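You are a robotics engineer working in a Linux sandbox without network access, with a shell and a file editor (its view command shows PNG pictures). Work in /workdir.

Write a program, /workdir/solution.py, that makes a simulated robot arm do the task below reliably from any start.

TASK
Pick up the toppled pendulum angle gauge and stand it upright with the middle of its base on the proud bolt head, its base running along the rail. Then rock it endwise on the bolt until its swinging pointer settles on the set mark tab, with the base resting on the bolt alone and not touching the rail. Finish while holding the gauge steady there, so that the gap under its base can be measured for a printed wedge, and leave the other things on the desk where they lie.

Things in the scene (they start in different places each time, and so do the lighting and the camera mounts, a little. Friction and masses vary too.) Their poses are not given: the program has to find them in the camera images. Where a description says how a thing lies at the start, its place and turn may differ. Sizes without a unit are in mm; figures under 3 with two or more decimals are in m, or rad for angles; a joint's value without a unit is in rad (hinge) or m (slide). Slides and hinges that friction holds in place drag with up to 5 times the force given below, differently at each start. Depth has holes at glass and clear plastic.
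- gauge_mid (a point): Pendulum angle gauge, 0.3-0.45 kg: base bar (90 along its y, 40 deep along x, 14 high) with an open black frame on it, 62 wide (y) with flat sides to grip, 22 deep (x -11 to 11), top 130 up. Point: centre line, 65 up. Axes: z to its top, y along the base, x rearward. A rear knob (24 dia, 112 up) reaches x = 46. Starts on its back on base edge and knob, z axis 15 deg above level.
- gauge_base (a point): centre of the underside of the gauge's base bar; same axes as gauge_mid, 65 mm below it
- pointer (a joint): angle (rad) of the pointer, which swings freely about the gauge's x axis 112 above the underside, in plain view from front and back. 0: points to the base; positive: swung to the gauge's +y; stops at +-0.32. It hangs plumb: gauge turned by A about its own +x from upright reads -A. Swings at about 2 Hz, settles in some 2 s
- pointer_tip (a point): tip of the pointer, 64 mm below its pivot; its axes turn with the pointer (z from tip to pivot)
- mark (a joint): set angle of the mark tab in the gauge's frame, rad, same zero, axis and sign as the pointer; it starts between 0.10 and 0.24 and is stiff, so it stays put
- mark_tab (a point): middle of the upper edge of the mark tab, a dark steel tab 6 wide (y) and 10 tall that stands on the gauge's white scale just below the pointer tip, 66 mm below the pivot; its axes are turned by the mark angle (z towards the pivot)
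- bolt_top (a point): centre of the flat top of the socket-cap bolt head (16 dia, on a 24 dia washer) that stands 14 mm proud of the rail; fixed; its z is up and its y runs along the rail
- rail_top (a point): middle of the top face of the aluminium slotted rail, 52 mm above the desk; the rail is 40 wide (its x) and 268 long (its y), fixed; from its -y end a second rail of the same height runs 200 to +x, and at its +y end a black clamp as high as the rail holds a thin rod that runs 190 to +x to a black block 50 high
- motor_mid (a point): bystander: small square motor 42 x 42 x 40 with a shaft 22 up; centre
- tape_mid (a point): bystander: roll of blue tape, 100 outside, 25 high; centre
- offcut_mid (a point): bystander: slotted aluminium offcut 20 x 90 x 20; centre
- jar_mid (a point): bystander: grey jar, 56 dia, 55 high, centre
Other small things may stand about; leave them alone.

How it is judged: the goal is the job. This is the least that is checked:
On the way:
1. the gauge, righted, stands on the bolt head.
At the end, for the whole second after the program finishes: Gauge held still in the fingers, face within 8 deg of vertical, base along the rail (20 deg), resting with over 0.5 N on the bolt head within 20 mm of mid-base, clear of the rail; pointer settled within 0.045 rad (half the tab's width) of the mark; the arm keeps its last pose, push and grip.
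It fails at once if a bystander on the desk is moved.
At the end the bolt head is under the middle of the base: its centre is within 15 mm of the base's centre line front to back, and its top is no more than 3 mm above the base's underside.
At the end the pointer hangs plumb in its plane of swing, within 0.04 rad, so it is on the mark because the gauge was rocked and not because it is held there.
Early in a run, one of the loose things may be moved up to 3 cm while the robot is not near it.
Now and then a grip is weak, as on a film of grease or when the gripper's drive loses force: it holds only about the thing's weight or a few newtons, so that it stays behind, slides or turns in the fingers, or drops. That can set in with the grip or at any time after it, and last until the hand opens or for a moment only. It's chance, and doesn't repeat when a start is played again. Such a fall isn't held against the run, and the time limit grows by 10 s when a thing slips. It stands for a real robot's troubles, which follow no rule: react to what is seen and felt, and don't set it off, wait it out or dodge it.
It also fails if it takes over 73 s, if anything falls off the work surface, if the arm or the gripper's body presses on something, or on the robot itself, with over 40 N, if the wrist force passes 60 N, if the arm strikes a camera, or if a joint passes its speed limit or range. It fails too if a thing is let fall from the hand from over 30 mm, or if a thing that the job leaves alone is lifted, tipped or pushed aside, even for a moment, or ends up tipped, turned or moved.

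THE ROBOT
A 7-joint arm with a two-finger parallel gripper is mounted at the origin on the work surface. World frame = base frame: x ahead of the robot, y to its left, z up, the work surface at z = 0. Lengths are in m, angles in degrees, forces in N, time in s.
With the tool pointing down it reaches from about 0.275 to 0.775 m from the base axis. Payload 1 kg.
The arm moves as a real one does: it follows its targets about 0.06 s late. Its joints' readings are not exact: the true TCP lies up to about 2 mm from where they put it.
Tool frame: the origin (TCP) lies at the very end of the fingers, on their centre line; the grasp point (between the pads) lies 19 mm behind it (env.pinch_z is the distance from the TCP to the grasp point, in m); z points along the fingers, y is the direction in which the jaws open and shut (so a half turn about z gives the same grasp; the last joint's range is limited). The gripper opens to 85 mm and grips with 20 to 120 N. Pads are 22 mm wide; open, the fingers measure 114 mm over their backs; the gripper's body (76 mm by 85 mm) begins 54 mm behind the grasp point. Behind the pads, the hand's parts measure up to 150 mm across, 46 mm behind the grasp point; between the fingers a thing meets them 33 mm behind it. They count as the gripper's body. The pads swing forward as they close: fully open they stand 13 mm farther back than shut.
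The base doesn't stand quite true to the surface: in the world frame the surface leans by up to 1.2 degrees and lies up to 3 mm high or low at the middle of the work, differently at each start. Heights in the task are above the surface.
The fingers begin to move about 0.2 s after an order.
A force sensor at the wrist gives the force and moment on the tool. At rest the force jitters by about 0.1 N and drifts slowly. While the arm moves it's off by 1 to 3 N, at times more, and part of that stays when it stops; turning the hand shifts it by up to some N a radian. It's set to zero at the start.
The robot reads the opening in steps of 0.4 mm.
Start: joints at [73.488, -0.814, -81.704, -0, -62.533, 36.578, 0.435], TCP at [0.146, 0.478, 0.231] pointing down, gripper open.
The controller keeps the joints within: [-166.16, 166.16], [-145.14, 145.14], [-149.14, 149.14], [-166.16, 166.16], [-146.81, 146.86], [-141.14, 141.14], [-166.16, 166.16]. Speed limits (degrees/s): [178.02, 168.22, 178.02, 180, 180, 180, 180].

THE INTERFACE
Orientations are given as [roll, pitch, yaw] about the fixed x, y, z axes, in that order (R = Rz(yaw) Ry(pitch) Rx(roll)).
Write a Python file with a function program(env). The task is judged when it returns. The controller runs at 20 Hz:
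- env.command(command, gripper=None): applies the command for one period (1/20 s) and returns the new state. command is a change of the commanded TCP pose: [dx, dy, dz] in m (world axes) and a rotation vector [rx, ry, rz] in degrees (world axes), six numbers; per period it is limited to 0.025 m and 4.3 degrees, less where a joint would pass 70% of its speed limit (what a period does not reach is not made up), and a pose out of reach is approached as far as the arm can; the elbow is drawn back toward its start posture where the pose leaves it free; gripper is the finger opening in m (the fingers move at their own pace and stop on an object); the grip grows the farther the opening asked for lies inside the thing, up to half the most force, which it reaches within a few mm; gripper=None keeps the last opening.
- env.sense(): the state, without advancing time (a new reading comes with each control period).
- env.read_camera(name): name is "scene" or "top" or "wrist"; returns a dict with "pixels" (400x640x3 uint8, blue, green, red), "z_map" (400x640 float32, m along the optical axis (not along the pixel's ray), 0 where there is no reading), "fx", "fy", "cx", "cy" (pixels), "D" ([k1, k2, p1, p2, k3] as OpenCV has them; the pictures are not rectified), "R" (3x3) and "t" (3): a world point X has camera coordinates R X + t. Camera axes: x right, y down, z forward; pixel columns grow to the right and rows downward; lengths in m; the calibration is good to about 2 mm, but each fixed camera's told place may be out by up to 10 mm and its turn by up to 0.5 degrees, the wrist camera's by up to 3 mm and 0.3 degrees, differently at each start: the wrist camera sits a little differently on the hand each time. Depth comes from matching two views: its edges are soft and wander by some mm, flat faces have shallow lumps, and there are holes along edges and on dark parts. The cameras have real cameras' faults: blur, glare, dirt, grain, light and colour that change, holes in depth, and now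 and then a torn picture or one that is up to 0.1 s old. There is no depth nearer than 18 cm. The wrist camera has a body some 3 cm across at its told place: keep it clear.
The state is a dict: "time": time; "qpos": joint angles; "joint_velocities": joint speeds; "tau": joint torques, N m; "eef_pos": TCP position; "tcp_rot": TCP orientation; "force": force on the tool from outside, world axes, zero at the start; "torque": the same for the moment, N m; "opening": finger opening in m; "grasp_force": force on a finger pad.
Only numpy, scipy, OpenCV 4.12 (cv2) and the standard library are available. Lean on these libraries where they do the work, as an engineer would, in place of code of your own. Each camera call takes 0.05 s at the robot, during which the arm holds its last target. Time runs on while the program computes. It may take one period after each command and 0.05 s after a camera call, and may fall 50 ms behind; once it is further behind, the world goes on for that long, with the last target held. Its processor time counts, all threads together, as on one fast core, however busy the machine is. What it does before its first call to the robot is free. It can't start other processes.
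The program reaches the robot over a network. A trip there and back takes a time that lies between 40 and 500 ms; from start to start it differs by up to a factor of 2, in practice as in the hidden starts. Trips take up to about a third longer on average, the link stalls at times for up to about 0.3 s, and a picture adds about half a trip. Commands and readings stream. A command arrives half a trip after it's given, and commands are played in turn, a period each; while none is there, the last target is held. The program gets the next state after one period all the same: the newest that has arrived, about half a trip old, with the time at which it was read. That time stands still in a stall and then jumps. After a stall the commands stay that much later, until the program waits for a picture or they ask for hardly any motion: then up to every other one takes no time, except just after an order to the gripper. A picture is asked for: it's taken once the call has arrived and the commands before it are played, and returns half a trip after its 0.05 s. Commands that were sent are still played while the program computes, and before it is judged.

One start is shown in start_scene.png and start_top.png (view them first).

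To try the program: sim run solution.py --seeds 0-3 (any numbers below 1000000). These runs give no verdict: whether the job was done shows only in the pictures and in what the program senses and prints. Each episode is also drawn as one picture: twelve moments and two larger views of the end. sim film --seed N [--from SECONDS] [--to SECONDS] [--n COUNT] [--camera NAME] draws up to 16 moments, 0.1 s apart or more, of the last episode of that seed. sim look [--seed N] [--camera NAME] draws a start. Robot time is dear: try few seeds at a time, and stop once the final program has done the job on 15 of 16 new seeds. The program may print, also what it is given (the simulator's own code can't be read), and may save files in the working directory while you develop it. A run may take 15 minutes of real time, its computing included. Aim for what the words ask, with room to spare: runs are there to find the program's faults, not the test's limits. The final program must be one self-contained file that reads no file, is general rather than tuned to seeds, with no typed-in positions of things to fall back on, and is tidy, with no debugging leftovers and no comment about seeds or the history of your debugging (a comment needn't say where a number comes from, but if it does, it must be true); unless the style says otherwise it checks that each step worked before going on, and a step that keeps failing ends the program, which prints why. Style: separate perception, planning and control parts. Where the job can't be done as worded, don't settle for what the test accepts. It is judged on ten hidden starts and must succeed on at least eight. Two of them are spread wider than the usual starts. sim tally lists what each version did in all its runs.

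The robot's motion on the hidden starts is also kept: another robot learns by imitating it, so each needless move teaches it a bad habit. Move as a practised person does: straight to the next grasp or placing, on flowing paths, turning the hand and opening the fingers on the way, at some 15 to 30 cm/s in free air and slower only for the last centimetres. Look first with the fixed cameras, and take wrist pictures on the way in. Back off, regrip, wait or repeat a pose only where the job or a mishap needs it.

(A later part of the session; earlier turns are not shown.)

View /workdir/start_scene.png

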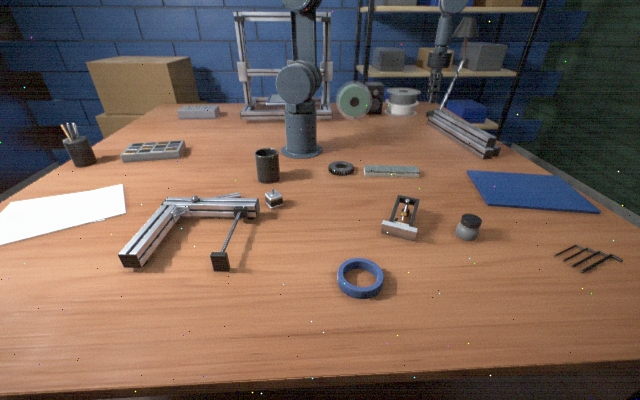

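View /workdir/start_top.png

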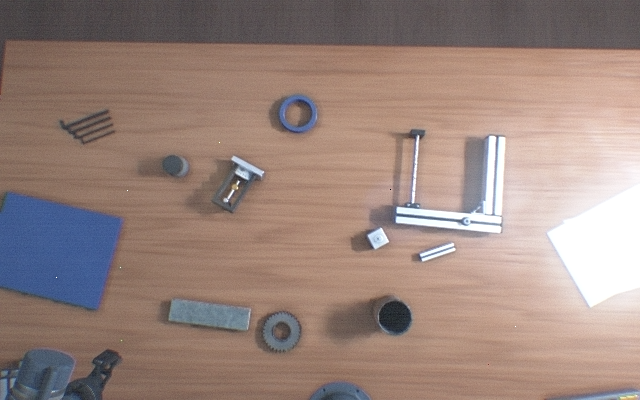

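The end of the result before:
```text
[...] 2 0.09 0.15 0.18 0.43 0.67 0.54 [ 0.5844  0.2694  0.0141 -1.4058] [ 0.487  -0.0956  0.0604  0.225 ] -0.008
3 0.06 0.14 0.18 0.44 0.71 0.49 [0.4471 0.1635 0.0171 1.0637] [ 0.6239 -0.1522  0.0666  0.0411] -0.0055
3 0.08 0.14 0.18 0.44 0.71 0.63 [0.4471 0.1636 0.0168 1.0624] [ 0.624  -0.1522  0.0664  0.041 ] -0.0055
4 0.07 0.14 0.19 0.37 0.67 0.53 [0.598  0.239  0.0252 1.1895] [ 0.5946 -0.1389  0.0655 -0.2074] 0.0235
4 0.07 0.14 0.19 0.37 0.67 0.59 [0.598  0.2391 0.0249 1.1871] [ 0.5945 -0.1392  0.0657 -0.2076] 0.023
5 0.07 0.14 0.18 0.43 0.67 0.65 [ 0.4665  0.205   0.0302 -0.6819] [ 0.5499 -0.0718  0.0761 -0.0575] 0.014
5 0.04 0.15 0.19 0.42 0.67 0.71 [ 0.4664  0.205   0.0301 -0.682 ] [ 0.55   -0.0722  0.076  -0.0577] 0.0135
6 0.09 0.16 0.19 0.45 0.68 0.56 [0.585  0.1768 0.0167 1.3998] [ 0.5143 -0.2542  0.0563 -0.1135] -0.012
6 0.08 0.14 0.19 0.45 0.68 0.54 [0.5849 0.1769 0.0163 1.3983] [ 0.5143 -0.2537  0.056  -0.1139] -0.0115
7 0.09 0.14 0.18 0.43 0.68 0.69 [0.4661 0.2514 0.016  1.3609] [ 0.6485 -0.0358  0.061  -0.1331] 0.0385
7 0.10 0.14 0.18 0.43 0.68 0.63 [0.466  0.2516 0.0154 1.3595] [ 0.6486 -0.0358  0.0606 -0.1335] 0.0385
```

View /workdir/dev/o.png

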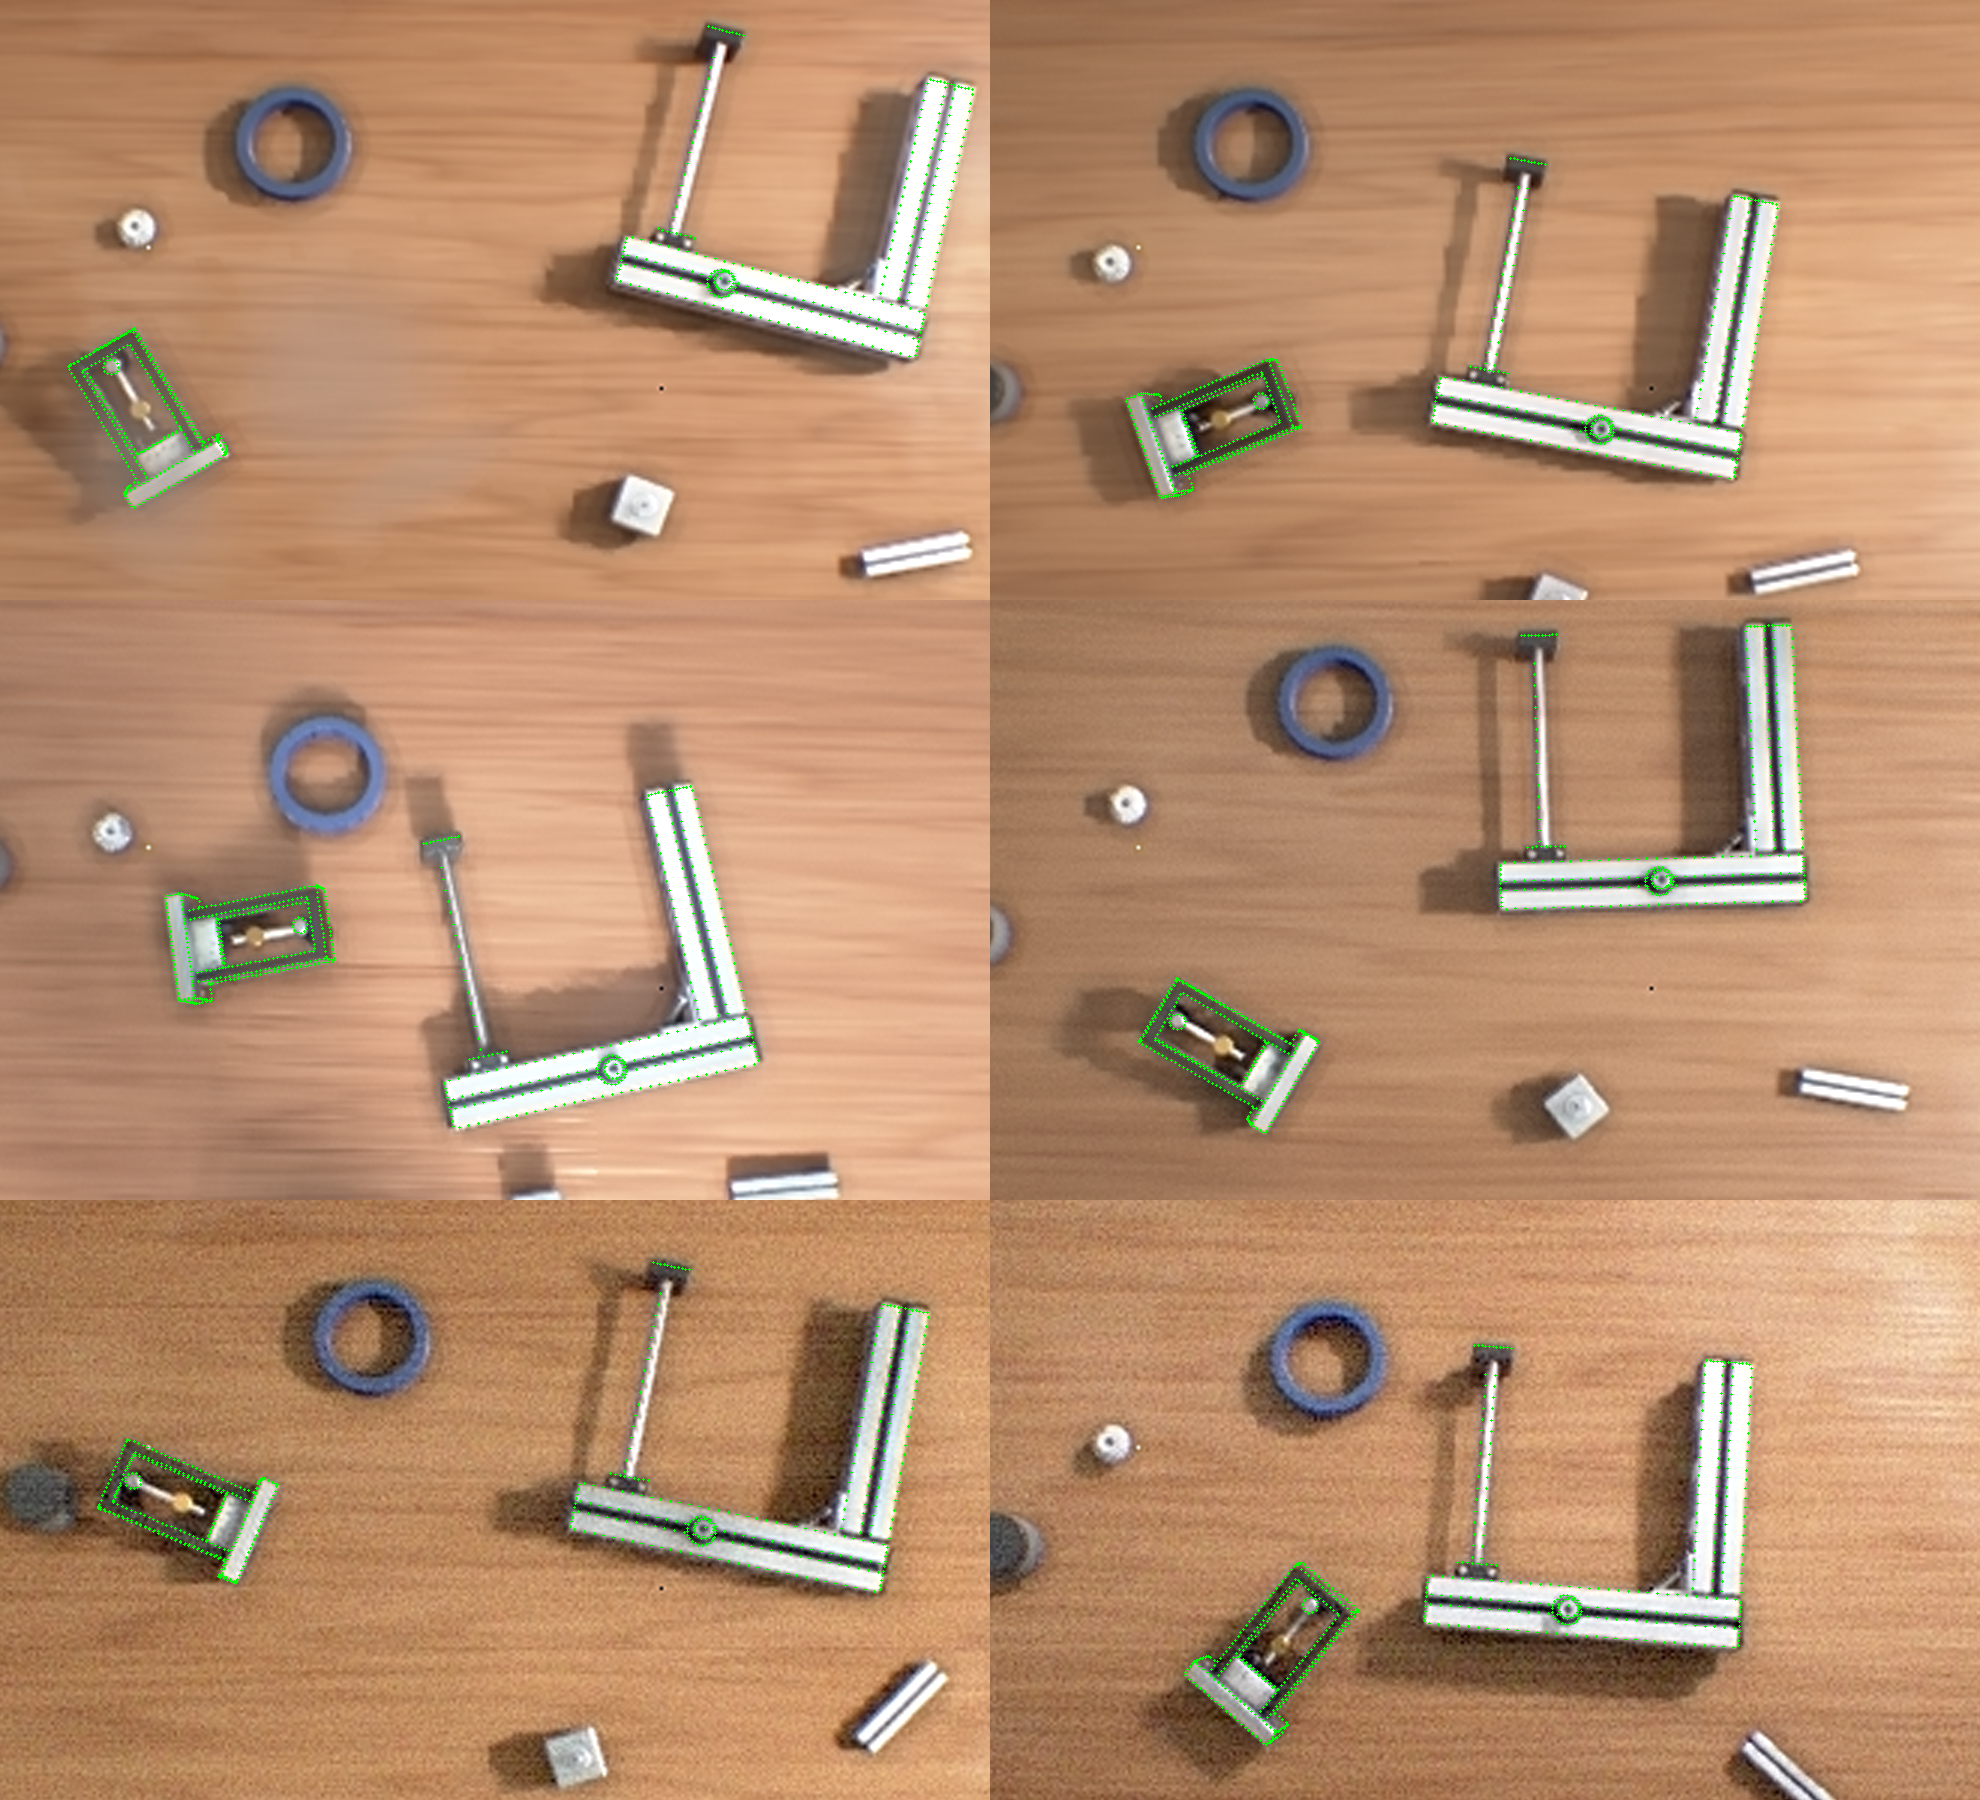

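```bash
cd /workdir; cat > dev/p2.py <<'E'


# ======================================================================== planning
# A "key" is a tool pose as six coordinates of pose(), counted from the tool pointing down.
# Its yaw is not wrapped, so a path between keys also says which way round the hand turns.

DOWN = np.diag([1.0, -1, -1, 1])
# The arm: each joint's axis, and the step from it to the next joint.
JOINT_AXES = np.array([(0, 0, 1), (0, 1, 0), (0, -1, 0), (0, 0, 1), (0, -1, 0), (0, 1, 0), (0, 0, 1)])
JOINT_STEPS = MM * np.array([(0, 7.8, 289), (0, 0, 292), (0, 0, 431.2), (0, -11.6, 0),
                             (0, 0, 131.4), (0, 0, 312.4), (0, 0, 0)])
JOINT_RANGE = np.array([166.16, 145.14, 149.14, 166.16, 146.81, 141.14, 166.16]) * DEG
HOME = np.array([73.488, -0.814, -81.704, 0, -62.533, 36.578, 0.435]) * DEG
PERIOD = 0.05
TURN_SPEED = 70 * DEG
JOINT_SPEED = 95 * DEG
HOVER = 30 * MM

Plan = namedtuple("Plan", "lean side facing pick_yaw place_yaw")


def key_of(tool, near_yaw):
    key = coordinates(tool @ DOWN)
    key[3] = near_yaw + wrapped(key[3] - near_yaw)
    return key


def tool_at(keys):
    return pose(*np.moveaxis(keys, -1, 0)) @ DOWN


def raised(key, height):
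    return key + (0, 0, height, 0, 0, 0)


def curve(keys, count):
    """Points on a smooth path from the first key to the last, drawn toward those between."""
    degree = min(3, len(keys) - 1)
    knots = np.r_[[0] * degree, np.linspace(0, 1, len(keys) - degree + 1), [1] * degree]
    return BSpline(knots, np.array(keys), degree)(np.linspace(0, 1, count))


def kinematics(joints):
    """Tool positions, rotations and Jacobians for rows of joint angles."""
    turns = Rotation.from_rotvec((joints[..., None] * JOINT_AXES).reshape(-1, 3)).as_matrix()
    turns = turns.reshape(-1, 7, 3, 3)
    R, position = np.eye(3), np.zeros((len(joints), 3))
    axes, origins = [], []
    for k in range(7):
        R = R @ turns[:, k]
        axes.append(R @ JOINT_AXES[k])
        origins.append(position)
        position = position + R @ JOINT_STEPS[k]
    axes, origins = np.stack(axes, 1), np.stack(origins, 1)
    jacobian = np.concatenate([np.cross(axes, position[:, None] - origins), axes], 2)
    return position, R * (-1, -1, 1), jacobian.transpose(0, 2, 1)


def rehearse(joints, paths):
    """The joint angles that the controller would pass through on each of some paths of keys,
    and how far from its limits, from singular poses and from losing the path the arm stays."""
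    q = np.tile(joints, (len(paths), 1))
    track, ease = [], np.full(len(paths), np.inf)
    for tools in tool_at(paths).transpose(1, 0, 2, 3):
        for _ in range(2):
            position, R, J = kinematics(q)
            turn = Rotation.from_matrix(tools[:, :3, :3] @ R.transpose(0, 2, 1)).as_rotvec()
            error = np.hstack([tools[:, :3, 3] - position, turn])
            square = J @ J.transpose(0, 2, 1)
            pull = 0.04 * (HOME - q)[..., None]
            step = J.transpose(0, 2, 1) @ np.linalg.solve(square + 1e-4 * np.eye(6),
                                                          error[..., None] - J @ pull) + pull
            q = q + np.clip(step[..., 0], -0.5, 0.5)
        weakest = np.sqrt(np.abs(np.linalg.eigvalsh(square)[:, 0]))
        ease = np.min([ease, (JOINT_RANGE - np.abs(q)).min(1) / (10 * DEG), (weakest - 0.04) / 0.05,
                       (q[:, 1] + 65 * DEG) / (15 * DEG),
                       (0.04 - np.linalg.norm(error, axis=1)) / 0.02], axis=0)
        track.append(q)
    return np.stack(track, 1), ease


def timed(keys, joints, speed):
    """One key per control period along the curve, within the speed limits, easing in and out."""
    path = curve(keys, 97)
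    track = rehearse(joints, path[None, ::6])[0][0]
    steps = np.diff(path, axis=0)
    needed = np.max([np.linalg.norm(steps[:, :3], axis=1) / speed,
                     np.linalg.norm(steps[:, 3:], axis=1) / TURN_SPEED,
                     np.repeat(np.abs(np.diff(track, axis=0)).max(1), 6) / 6 / JOINT_SPEED], axis=0)
    clock = np.r_[0, np.cumsum(uniform_filter1d(maximum_filter1d(needed, 5), 9) + 1e-6)]
    ramp = min(0.55, 0.2 + clock[-1])
    count = int((clock[-1] + ramp) / PERIOD) + 2
    from_end = (np.minimum(np.arange(count), np.arange(count)[::-1]) + 0.5) * PERIOD
    progress = np.cumsum(np.sin(np.minimum(from_end / ramp, 1) * np.pi / 2) ** 2)
    return np.column_stack([np.interp(progress / progress[-1] * clock[-1], clock, column)
                            for column in path.T])


def grip_for(lean, side):
    """The gauge's pose in the tool frame, with the hand leaning from its face toward its top.
    The wrist camera is toward the top (side 1) or the base (side -1). The pads hold the frame
    as low as they can without its top corner meeting the hand."""
    below_top = min((22 * MM - 8 * MM * np.cos(lean)) / np.sin(lean), 35 * MM)
    hand = pose(-3 * MM, 0, 130 * MM - below_top, 0, lean - np.pi / 2) @ DOWN
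    return inv(hand @ pose(*-PAD, yaw=0 if side > 0 else np.pi))


def pick_keys(plan, gauge):
    """Where the hand takes its last look at the gauge, and where it grasps it."""
    grasp = gauge @ inv(grip_for(plan.lean, plan.side))
    if gauge[2, 2] > 0.7:
        view = grasp @ pose(z=-75 * MM)
    else:
        lean = min(plan.lean, 25 * DEG if plan.side > 0 else 45 * DEG)
        view = pose(z=62 * MM) @ gauge @ pose(z=-15 * MM) @ inv(grip_for(lean, plan.side))
    return key_of(view, plan.pick_yaw), key_of(grasp, plan.pick_yaw)


def stance(plan, bolt, rock=0.0, height=0.0):
    """The gauge's pose on the bolt, rocked about the rim of the head so the pointer reads `rock`."""
    rim = (0, np.sign(rock) * BOLT_RADIUS, 0)
    return bolt @ pose(z=height, yaw=plan.facing) @ about(rim, pose(roll=-rock))


def carry_keys(start, end, height):
    """Up from the start, across at a height while turning, and down toward the end."""
    def between(share, turn):
        return np.r_[start[:2] + share * (end - start)[:2], height,
                     start[3:] + turn * (end - start)[3:]]
    return [start, raised(start, 0.55 * (height - start[2])), between(0, 0.12), between(0.45, 0.6),
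            between(0.93, 1), end]


def carry_height(start, end, obstacles):
    """A height for the tool at which the gauge clears what is on the way, even if it hangs."""
    way = start[:2] + np.linspace(0, 1, 12)[:, None] * (end - start)[:2]
    under = np.linalg.norm(obstacles[:, None, :2] - way, axis=2).min(1) < 0.1
    return max(end[2] + 15 * MM, obstacles[under, 2].max(initial=0) + 0.13)


def hand_room(keys, obstacles):
    """The least distance between the hand and the obstacles over some keys."""
    near = obstacles[np.linalg.norm(obstacles[:, :2] - keys[-1][:2], axis=1) < 0.16]
    return HAND.distance(placed(inv(tool_at(np.array(keys))), near)).min(initial=0.1)


def yaw_choices(tool):
    """The yaws, whole turns apart, at which the last joint might reach a tool pose."""
    azimuth = np.arctan2(tool[1, 3], tool[0, 3])
    yaw = key_of(tool, azimuth)[3]
    return [yaw + turn for turn in (0, -2 * np.pi, 2 * np.pi) if abs(yaw + turn - azimuth) < 4.0]


def choose_plan(joints, start, gauge, bolt, obstacles, sides=(1, -1)):
    """Rehearse the whole job for each way to hold the gauge, and take the easiest."""
    plans, paths, costs = [], [], []
    for lean, side in itertools.product(np.arange(30, 70, 5) * DEG, sides):
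        grip = grip_for(lean, side)
        for pick_yaw in yaw_choices(gauge @ inv(grip)):
            view, grasp = pick_keys(Plan(lean, side, 0, pick_yaw, 0), gauge)
            room = hand_room([view, (view + grasp) / 2, grasp], obstacles)
            for facing in (0, np.pi):
                plan = Plan(lean, side, facing, pick_yaw, 0)
                for place_yaw in yaw_choices(stance(plan, bolt) @ inv(grip)):
                    hover, down, rocked = (
                        key_of(stance(plan, bolt, *how) @ inv(grip), place_yaw)
                        for how in ((0, HOVER), (0, 0), (0.25, 0)))
                    plans.append(plan._replace(place_yaw=place_yaw))
                    paths.append(np.vstack([
                        curve([start, raised(view, 0.06), view], 22), curve([view, grasp], 5),
                        curve(carry_keys(grasp, hover, hover[2] + 15 * MM), 30),
                        curve([hover, down], 3), curve([down, rocked], 6)]))
                    blind = max(0, lean / DEG - 42) if side > 0 else 0
                    costs.append(0.25 * blind + 0.02 * abs(lean / DEG - 45)
                                 + 0.6 * max(0, 15 - room / MM))
    track, ease = rehearse(joints, np.array(paths))
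    seconds = np.abs(np.diff(track, axis=1)).max(2).sum(1) / TURN_SPEED
    costs = np.array(costs) + seconds + 5 * np.maximum(1 - ease, 0) + 100 * (ease < 0.15)
    best = np.argmin(costs)
    if ease[best] < 0.15:
        raise Failure("no grasp lets the arm reach both the gauge and the bolt")
    return plans[best]
E
cat > dev/t2.py <<'E'
import sys,time
exec(open('dev/p1.py').read()+open('dev/p2.py').read())
start=np.array([.146,.478,.231,73*DEG,0,0])
for gx,gy in[(.52,.25),(.62,.3)]:
 for bx,by,yaw in[(.47,-.08,12),(.5,-.15,-12),(.56,-.2,10),(.66,-.18,-14),(.66,-.05,0)]:
  o=[]
  for h in range(0,360,30):
    t=time.time()
    try:
        p=choose_plan(HOME,start,pose(gx,gy,0,h*DEG)@ON_BACK,pose(bx,by,.066,yaw*DEG),np.zeros((0,3)));o.append('%s%d%s'%('TB'[p.side<0],round(p.lean/DEG),'r' if p.facing else ' '))
    except Failure: o.append('----')
  print(gx,gy,bx,by,yaw,*o,'%.2f'%(time.time()-t))
E
python3 dev/t2.py
```

```text
0.52 0.25 0.47 -0.08 12 T30r T30r B45r B45r B30r B30r B40r B45r B35r B30r B45r B45r 0.43
0.52 0.25 0.5 -0.15 -12 T45  T45  B45r B45r B45r B30r B40r B45r B35r B30r B45r B45r 0.27
0.52 0.25 0.56 -0.2 10 T40  T40  T40  T40  T40  B45  B40  B50r B50r B50r B50r T40  0.30
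0.52 0.25 0.66 -0.18 -14 T45  T45  T45  T45  T45  T45  T45  ---- T45  T45  T45  T45  0.19
0.52 0.25 0.66 -0.05 0 T45  T45  T45  T45  T45  B65r T45  ---- B65r B65r T45  T45  0.18
0.62 0.3 0.47 -0.08 12 B30r T30r B35r B35r B35r B30r B40r B45r B40r B30r B45r B35r 0.22
0.62 0.3 0.5 -0.15 -12 B30r ---- B35r B35r B40r B35r B45r B45r B40r B30r B45r B35r 0.18
0.62 0.3 0.56 -0.2 10 T35  T30  T35  T40  T40  B45  B45  B50r B50r B50r B50r T40  0.18
0.62 0.3 0.66 -0.18 -14 T40  ---- T40  T45  T45  T45  T45  ---- T45  T45  T45  T45  0.18
0.62 0.3 0.66 -0.05 0 T40  ---- T40  T45  T45  B65r T45  B60r B65r B65r T45  T45  0.19
```

```bash
cd /workdir; cat > dev/p3.py <<'E'


# ======================================================================== control

class Arm:
    """Streams keys to the robot and keeps its latest state."""

    def __init__(self, env):
        self.env = env
        self.state = env.sense()
        self.key = key_of(self.tool, self.joints[0] - self.joints[6])

    @property
    def joints(self):
        return np.asarray(self.state["qpos"]) * DEG

    @property
    def tool(self):
        T = pose(*self.state["eef_pos"])
        T[:3, :3] = Rotation.from_euler("xyz", self.state["tcp_rot"], degrees=True).as_matrix()
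        return T

    def step(self, key, gripper=None):
        old, new = tool_at(np.array([self.key, key]))
        turn = Rotation.from_matrix(new[:3, :3] @ old[:3, :3].T).as_rotvec(degrees=True)
        self.state = self.env.command(np.r_[key[:3] - self.key[:3], turn], gripper)
        self.key = key

    def hold(self, seconds, gripper=None):
        for _ in range(round(seconds / PERIOD)):
            self.step(self.key, gripper)

    def move(self, keys, speed=0.26):
        for key in timed([self.key] + list(keys), self.joints, speed):
            self.step(key)

    def picture(self, camera):
        self.hold(PERIOD)
        shot = self.env.read_camera(camera)
        self.state = self.env.sense()
        return Picture(shot, self.tool if camera == "wrist" else None)


def program(env):
    arm = Arm(env)
    p = arm.picture("top")
    desk = find_desk(p, np.array([0.5, 0]))
    heights = HeightMap(p, desk)
    (gauge, s), rest = search_gauge(p, heights, [ON_BACK])
    rail = search_rail(p, heights).pose
    on_rail = find_bolt(p, rail).pose
    obstacles = heights.obstacles()
    obstacles = obstacles[GAUGE.distance(placed(inv(gauge), obstacles)) > 0.02]
    plan = choose_plan(arm.joints, arm.key, gauge, rail @ on_rail, obstacles, SIDES)
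    print(plan.side, np.round(np.array(plan) / DEG))
    view, grasp = pick_keys(plan, gauge)
    arm.move([raised(view, 0.06), view])
    p = arm.picture("wrist")
    desk = find_desk(p, gauge[:3, 3])
    note('view', desk=desk, gauge=gauge)
    gauge, s = refine_gauge(p, desk, gauge, rest)
    angles = np.arange(0.05, 0.29, 0.004)
    print(s, read_angle(p, gauge, TAB_EDGES, angles))
    view, grasp = pick_keys(plan, gauge)
    arm.move([view, raised(view + 0.4 * (grasp - view), 0.01), grasp], 0.15)
    arm.hold(1.0, 0.045)
    grip = inv(arm.tool) @ gauge
    p = arm.picture("wrist");note('held', grip=grip)
    hover = key_of(stance(plan, rail @ on_rail, 0, HOVER) @ inv(grip), plan.place_yaw)
    arm.move(carry_keys(arm.key, hover, carry_height(arm.key, hover, obstacles))[1:])
    p = arm.picture("wrist")
    desk = find_desk(p, rail[:3, 3])
    note('hover', grip=grip, desk=desk, rail=rail, on_rail=on_rail)
    new, s = track_held(p, grip)
    print('held', s, coordinates(inv(grip) @ new).round(4))
    r, s = refine_rail(p, desk, rail, p.tool @ new)
    print('rail', s, coordinates(inv(rail) @ r).round(4))
    mark = read_angle(p, p.tool @ new, TAB_EDGES, angles)
    print(mark, read_angle(p, p.tool @ new, POINTER_EDGES, span(0.32, 0.004)))
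    mark = mark[0]
    grip = new
    bolt = r @ on_rail
    at = lambda rock, h: key_of(stance(plan, bolt, rock, h) @ inv(grip), plan.place_yaw)
    arm.move([at(0, 0.015), at(0, 0.005)], 0.1)
    arm.hold(0.4)
    f0 = arm.state["force"][2]
    h = 0.005
    while arm.state["force"][2] - f0 < 3 and h > -0.008:
        h -= 0.0002
        arm.step(at(0, h))
    print('contact', h)
    arm.hold(0.6)
    p = arm.picture("wrist");note('held', grip=grip)
    for u in np.linspace(0, 1, 40):
        h += np.clip((arm.state["force"][2] - f0 - 5) * 1e-5, -1e-4, 1e-4)
        arm.step(at(mark * (1 - np.cos(u * np.pi)) / 2, h))
    for k in range(3):
        for _ in range(10):
            h += np.clip((arm.state["force"][2] - f0 - 5) * 1e-5, -1e-4, 1e-4)
            arm.step(at(mark, h))
        p = arm.picture("wrist");note('held', grip=grip)
        g = p.tool @ track_held(p, grip).pose
        print(read_angle(p, g, TAB_EDGES, angles), read_angle(p, g, POINTER_EDGES, span(0.32, 0.004)))
E
cat > dev/hook.py <<'E'

import pickle as _pk, os as _os
_LOG={'steps':[],'pics':[],'notes':[]}
def note(kind,**k): _LOG['notes'].append((len(_LOG['pics'])-1,kind,k))
class _Env:
    def __init__(s,e): s.e=e;s.pinch_z=e.pinch_z;s.cmd=np.array(e.sense()['eef_pos'])
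    def sense(s): return s.e.sense()
    def command(s,c,gripper=None):
        st=s.e.command(c,gripper);s.cmd=s.cmd+c[:3];_LOG['steps'].append((st,s.cmd,gripper));return st
    def read_camera(s,n):
        c=s.e.read_camera(n);_LOG['pics'].append((n,c,s.e.sense()));return c
_prog=program
def program(env):
    try: _prog(_Env(env))
    finally:
        k=len([f for f in _os.listdir('data') if f.startswith('r')])
        _pk.dump(_LOG,open('data/r%03d.pkl'%k,'wb'));print('log',k)
E
(cat dev/p1.py dev/p2.py dev/p3.py dev/hook.py; echo "SIDES=(1,)") > dev/run.py; sim run dev/run.py --seeds 0;(cat dev/p1.py dev/p2.py dev/p3.py dev/hook.py; echo "SIDES=(-1,)") > dev/run.py; sim run dev/run.py --seeds 2
```

```text
seed 0: ran (20.37 s, 1.12 s of it while the program computed)
  peaks (forces smoothed over 0.04 s; joint_speed as a share of its limit): {'wrist_N': 10.4, 'joint_speed': 0.42}
  printed:
    1 [ 45.  57.   0.  31. -14.]
    0.5691704107997424 (np.float64(0.2700000000000002), np.float64(0.13643825854287828))
    held 0.3521152340081177 [-0.007   0.0057  0.0004 -0.      0.0394  0.0368]
    rail 0.684612200596923 [-0.0016  0.0013  0.0013  0.0109  0.0027  0.0027]
    (np.float64(0.2860000000000002), np.float64(0.07934730838379411)) (np.float64(0.2), np.float64(0.13923632311866044))
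    contact -0.0044
    (np.float64(0.054000000000000006), np.float64(0.0520402223723883)) (np.float64(0.192), np.float64(0.1546913580248686))
    (np.float64(0.2620000000000002), np.float64(0.09891724147966396)) (np.float64(0.192), np.float64(0.13350207571807512))
    (np.float64(0.2580000000000002), np.float64(0.057058048534026046)) (np.float64(0.188), np.float64(0.13209067325758375))
    log 0
seed 0 drawn, picture: /workdir/pics/film_10_0.png
1 run
seed 2: ran (22.62 s, 1.32 s of it while the program computed)
  peaks (forces smoothed over 0.04 s; joint_speed as a share of its limit): {'wrist_N': 19.61, 'joint_speed': 0.53}
  printed:
    -1 [  45.  -57.  180. -112.  -12.]
    0.5555576377521946 (np.float64(0.25400000000000017), np.float64(0.2977990969339998))
    held 0.5343572609587071 [-0.0027  0.0013  0.      0.      0.0133  0.0041]
    rail 0.6627184514097989 [-0.0055 -0.002   0.0001  0.0033  0.005  -0.0091]
    (np.float64(0.1700000000000001), np.float64(0.47799523798520593)) (np.float64(0.012), np.float64(0.3779752908491834))
    contact -0.003800000000000001
    (np.float64(0.1740000000000001), np.float64(0.4719285380541823)) (np.float64(0.164), np.float64(0.42444479657097645))
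    (np.float64(0.1700000000000001), np.float64(0.47513026337562964)) (np.float64(0.176), np.float64(0.5045563752122811))
    (np.float64(0.1660000000000001), np.float64(0.4426932867468198)) (np.float64(0.168), np.float64(0.48623744388207574))
    log 1
seed 2 drawn, picture: /workdir/pics/film_11_2.png
1 run
```

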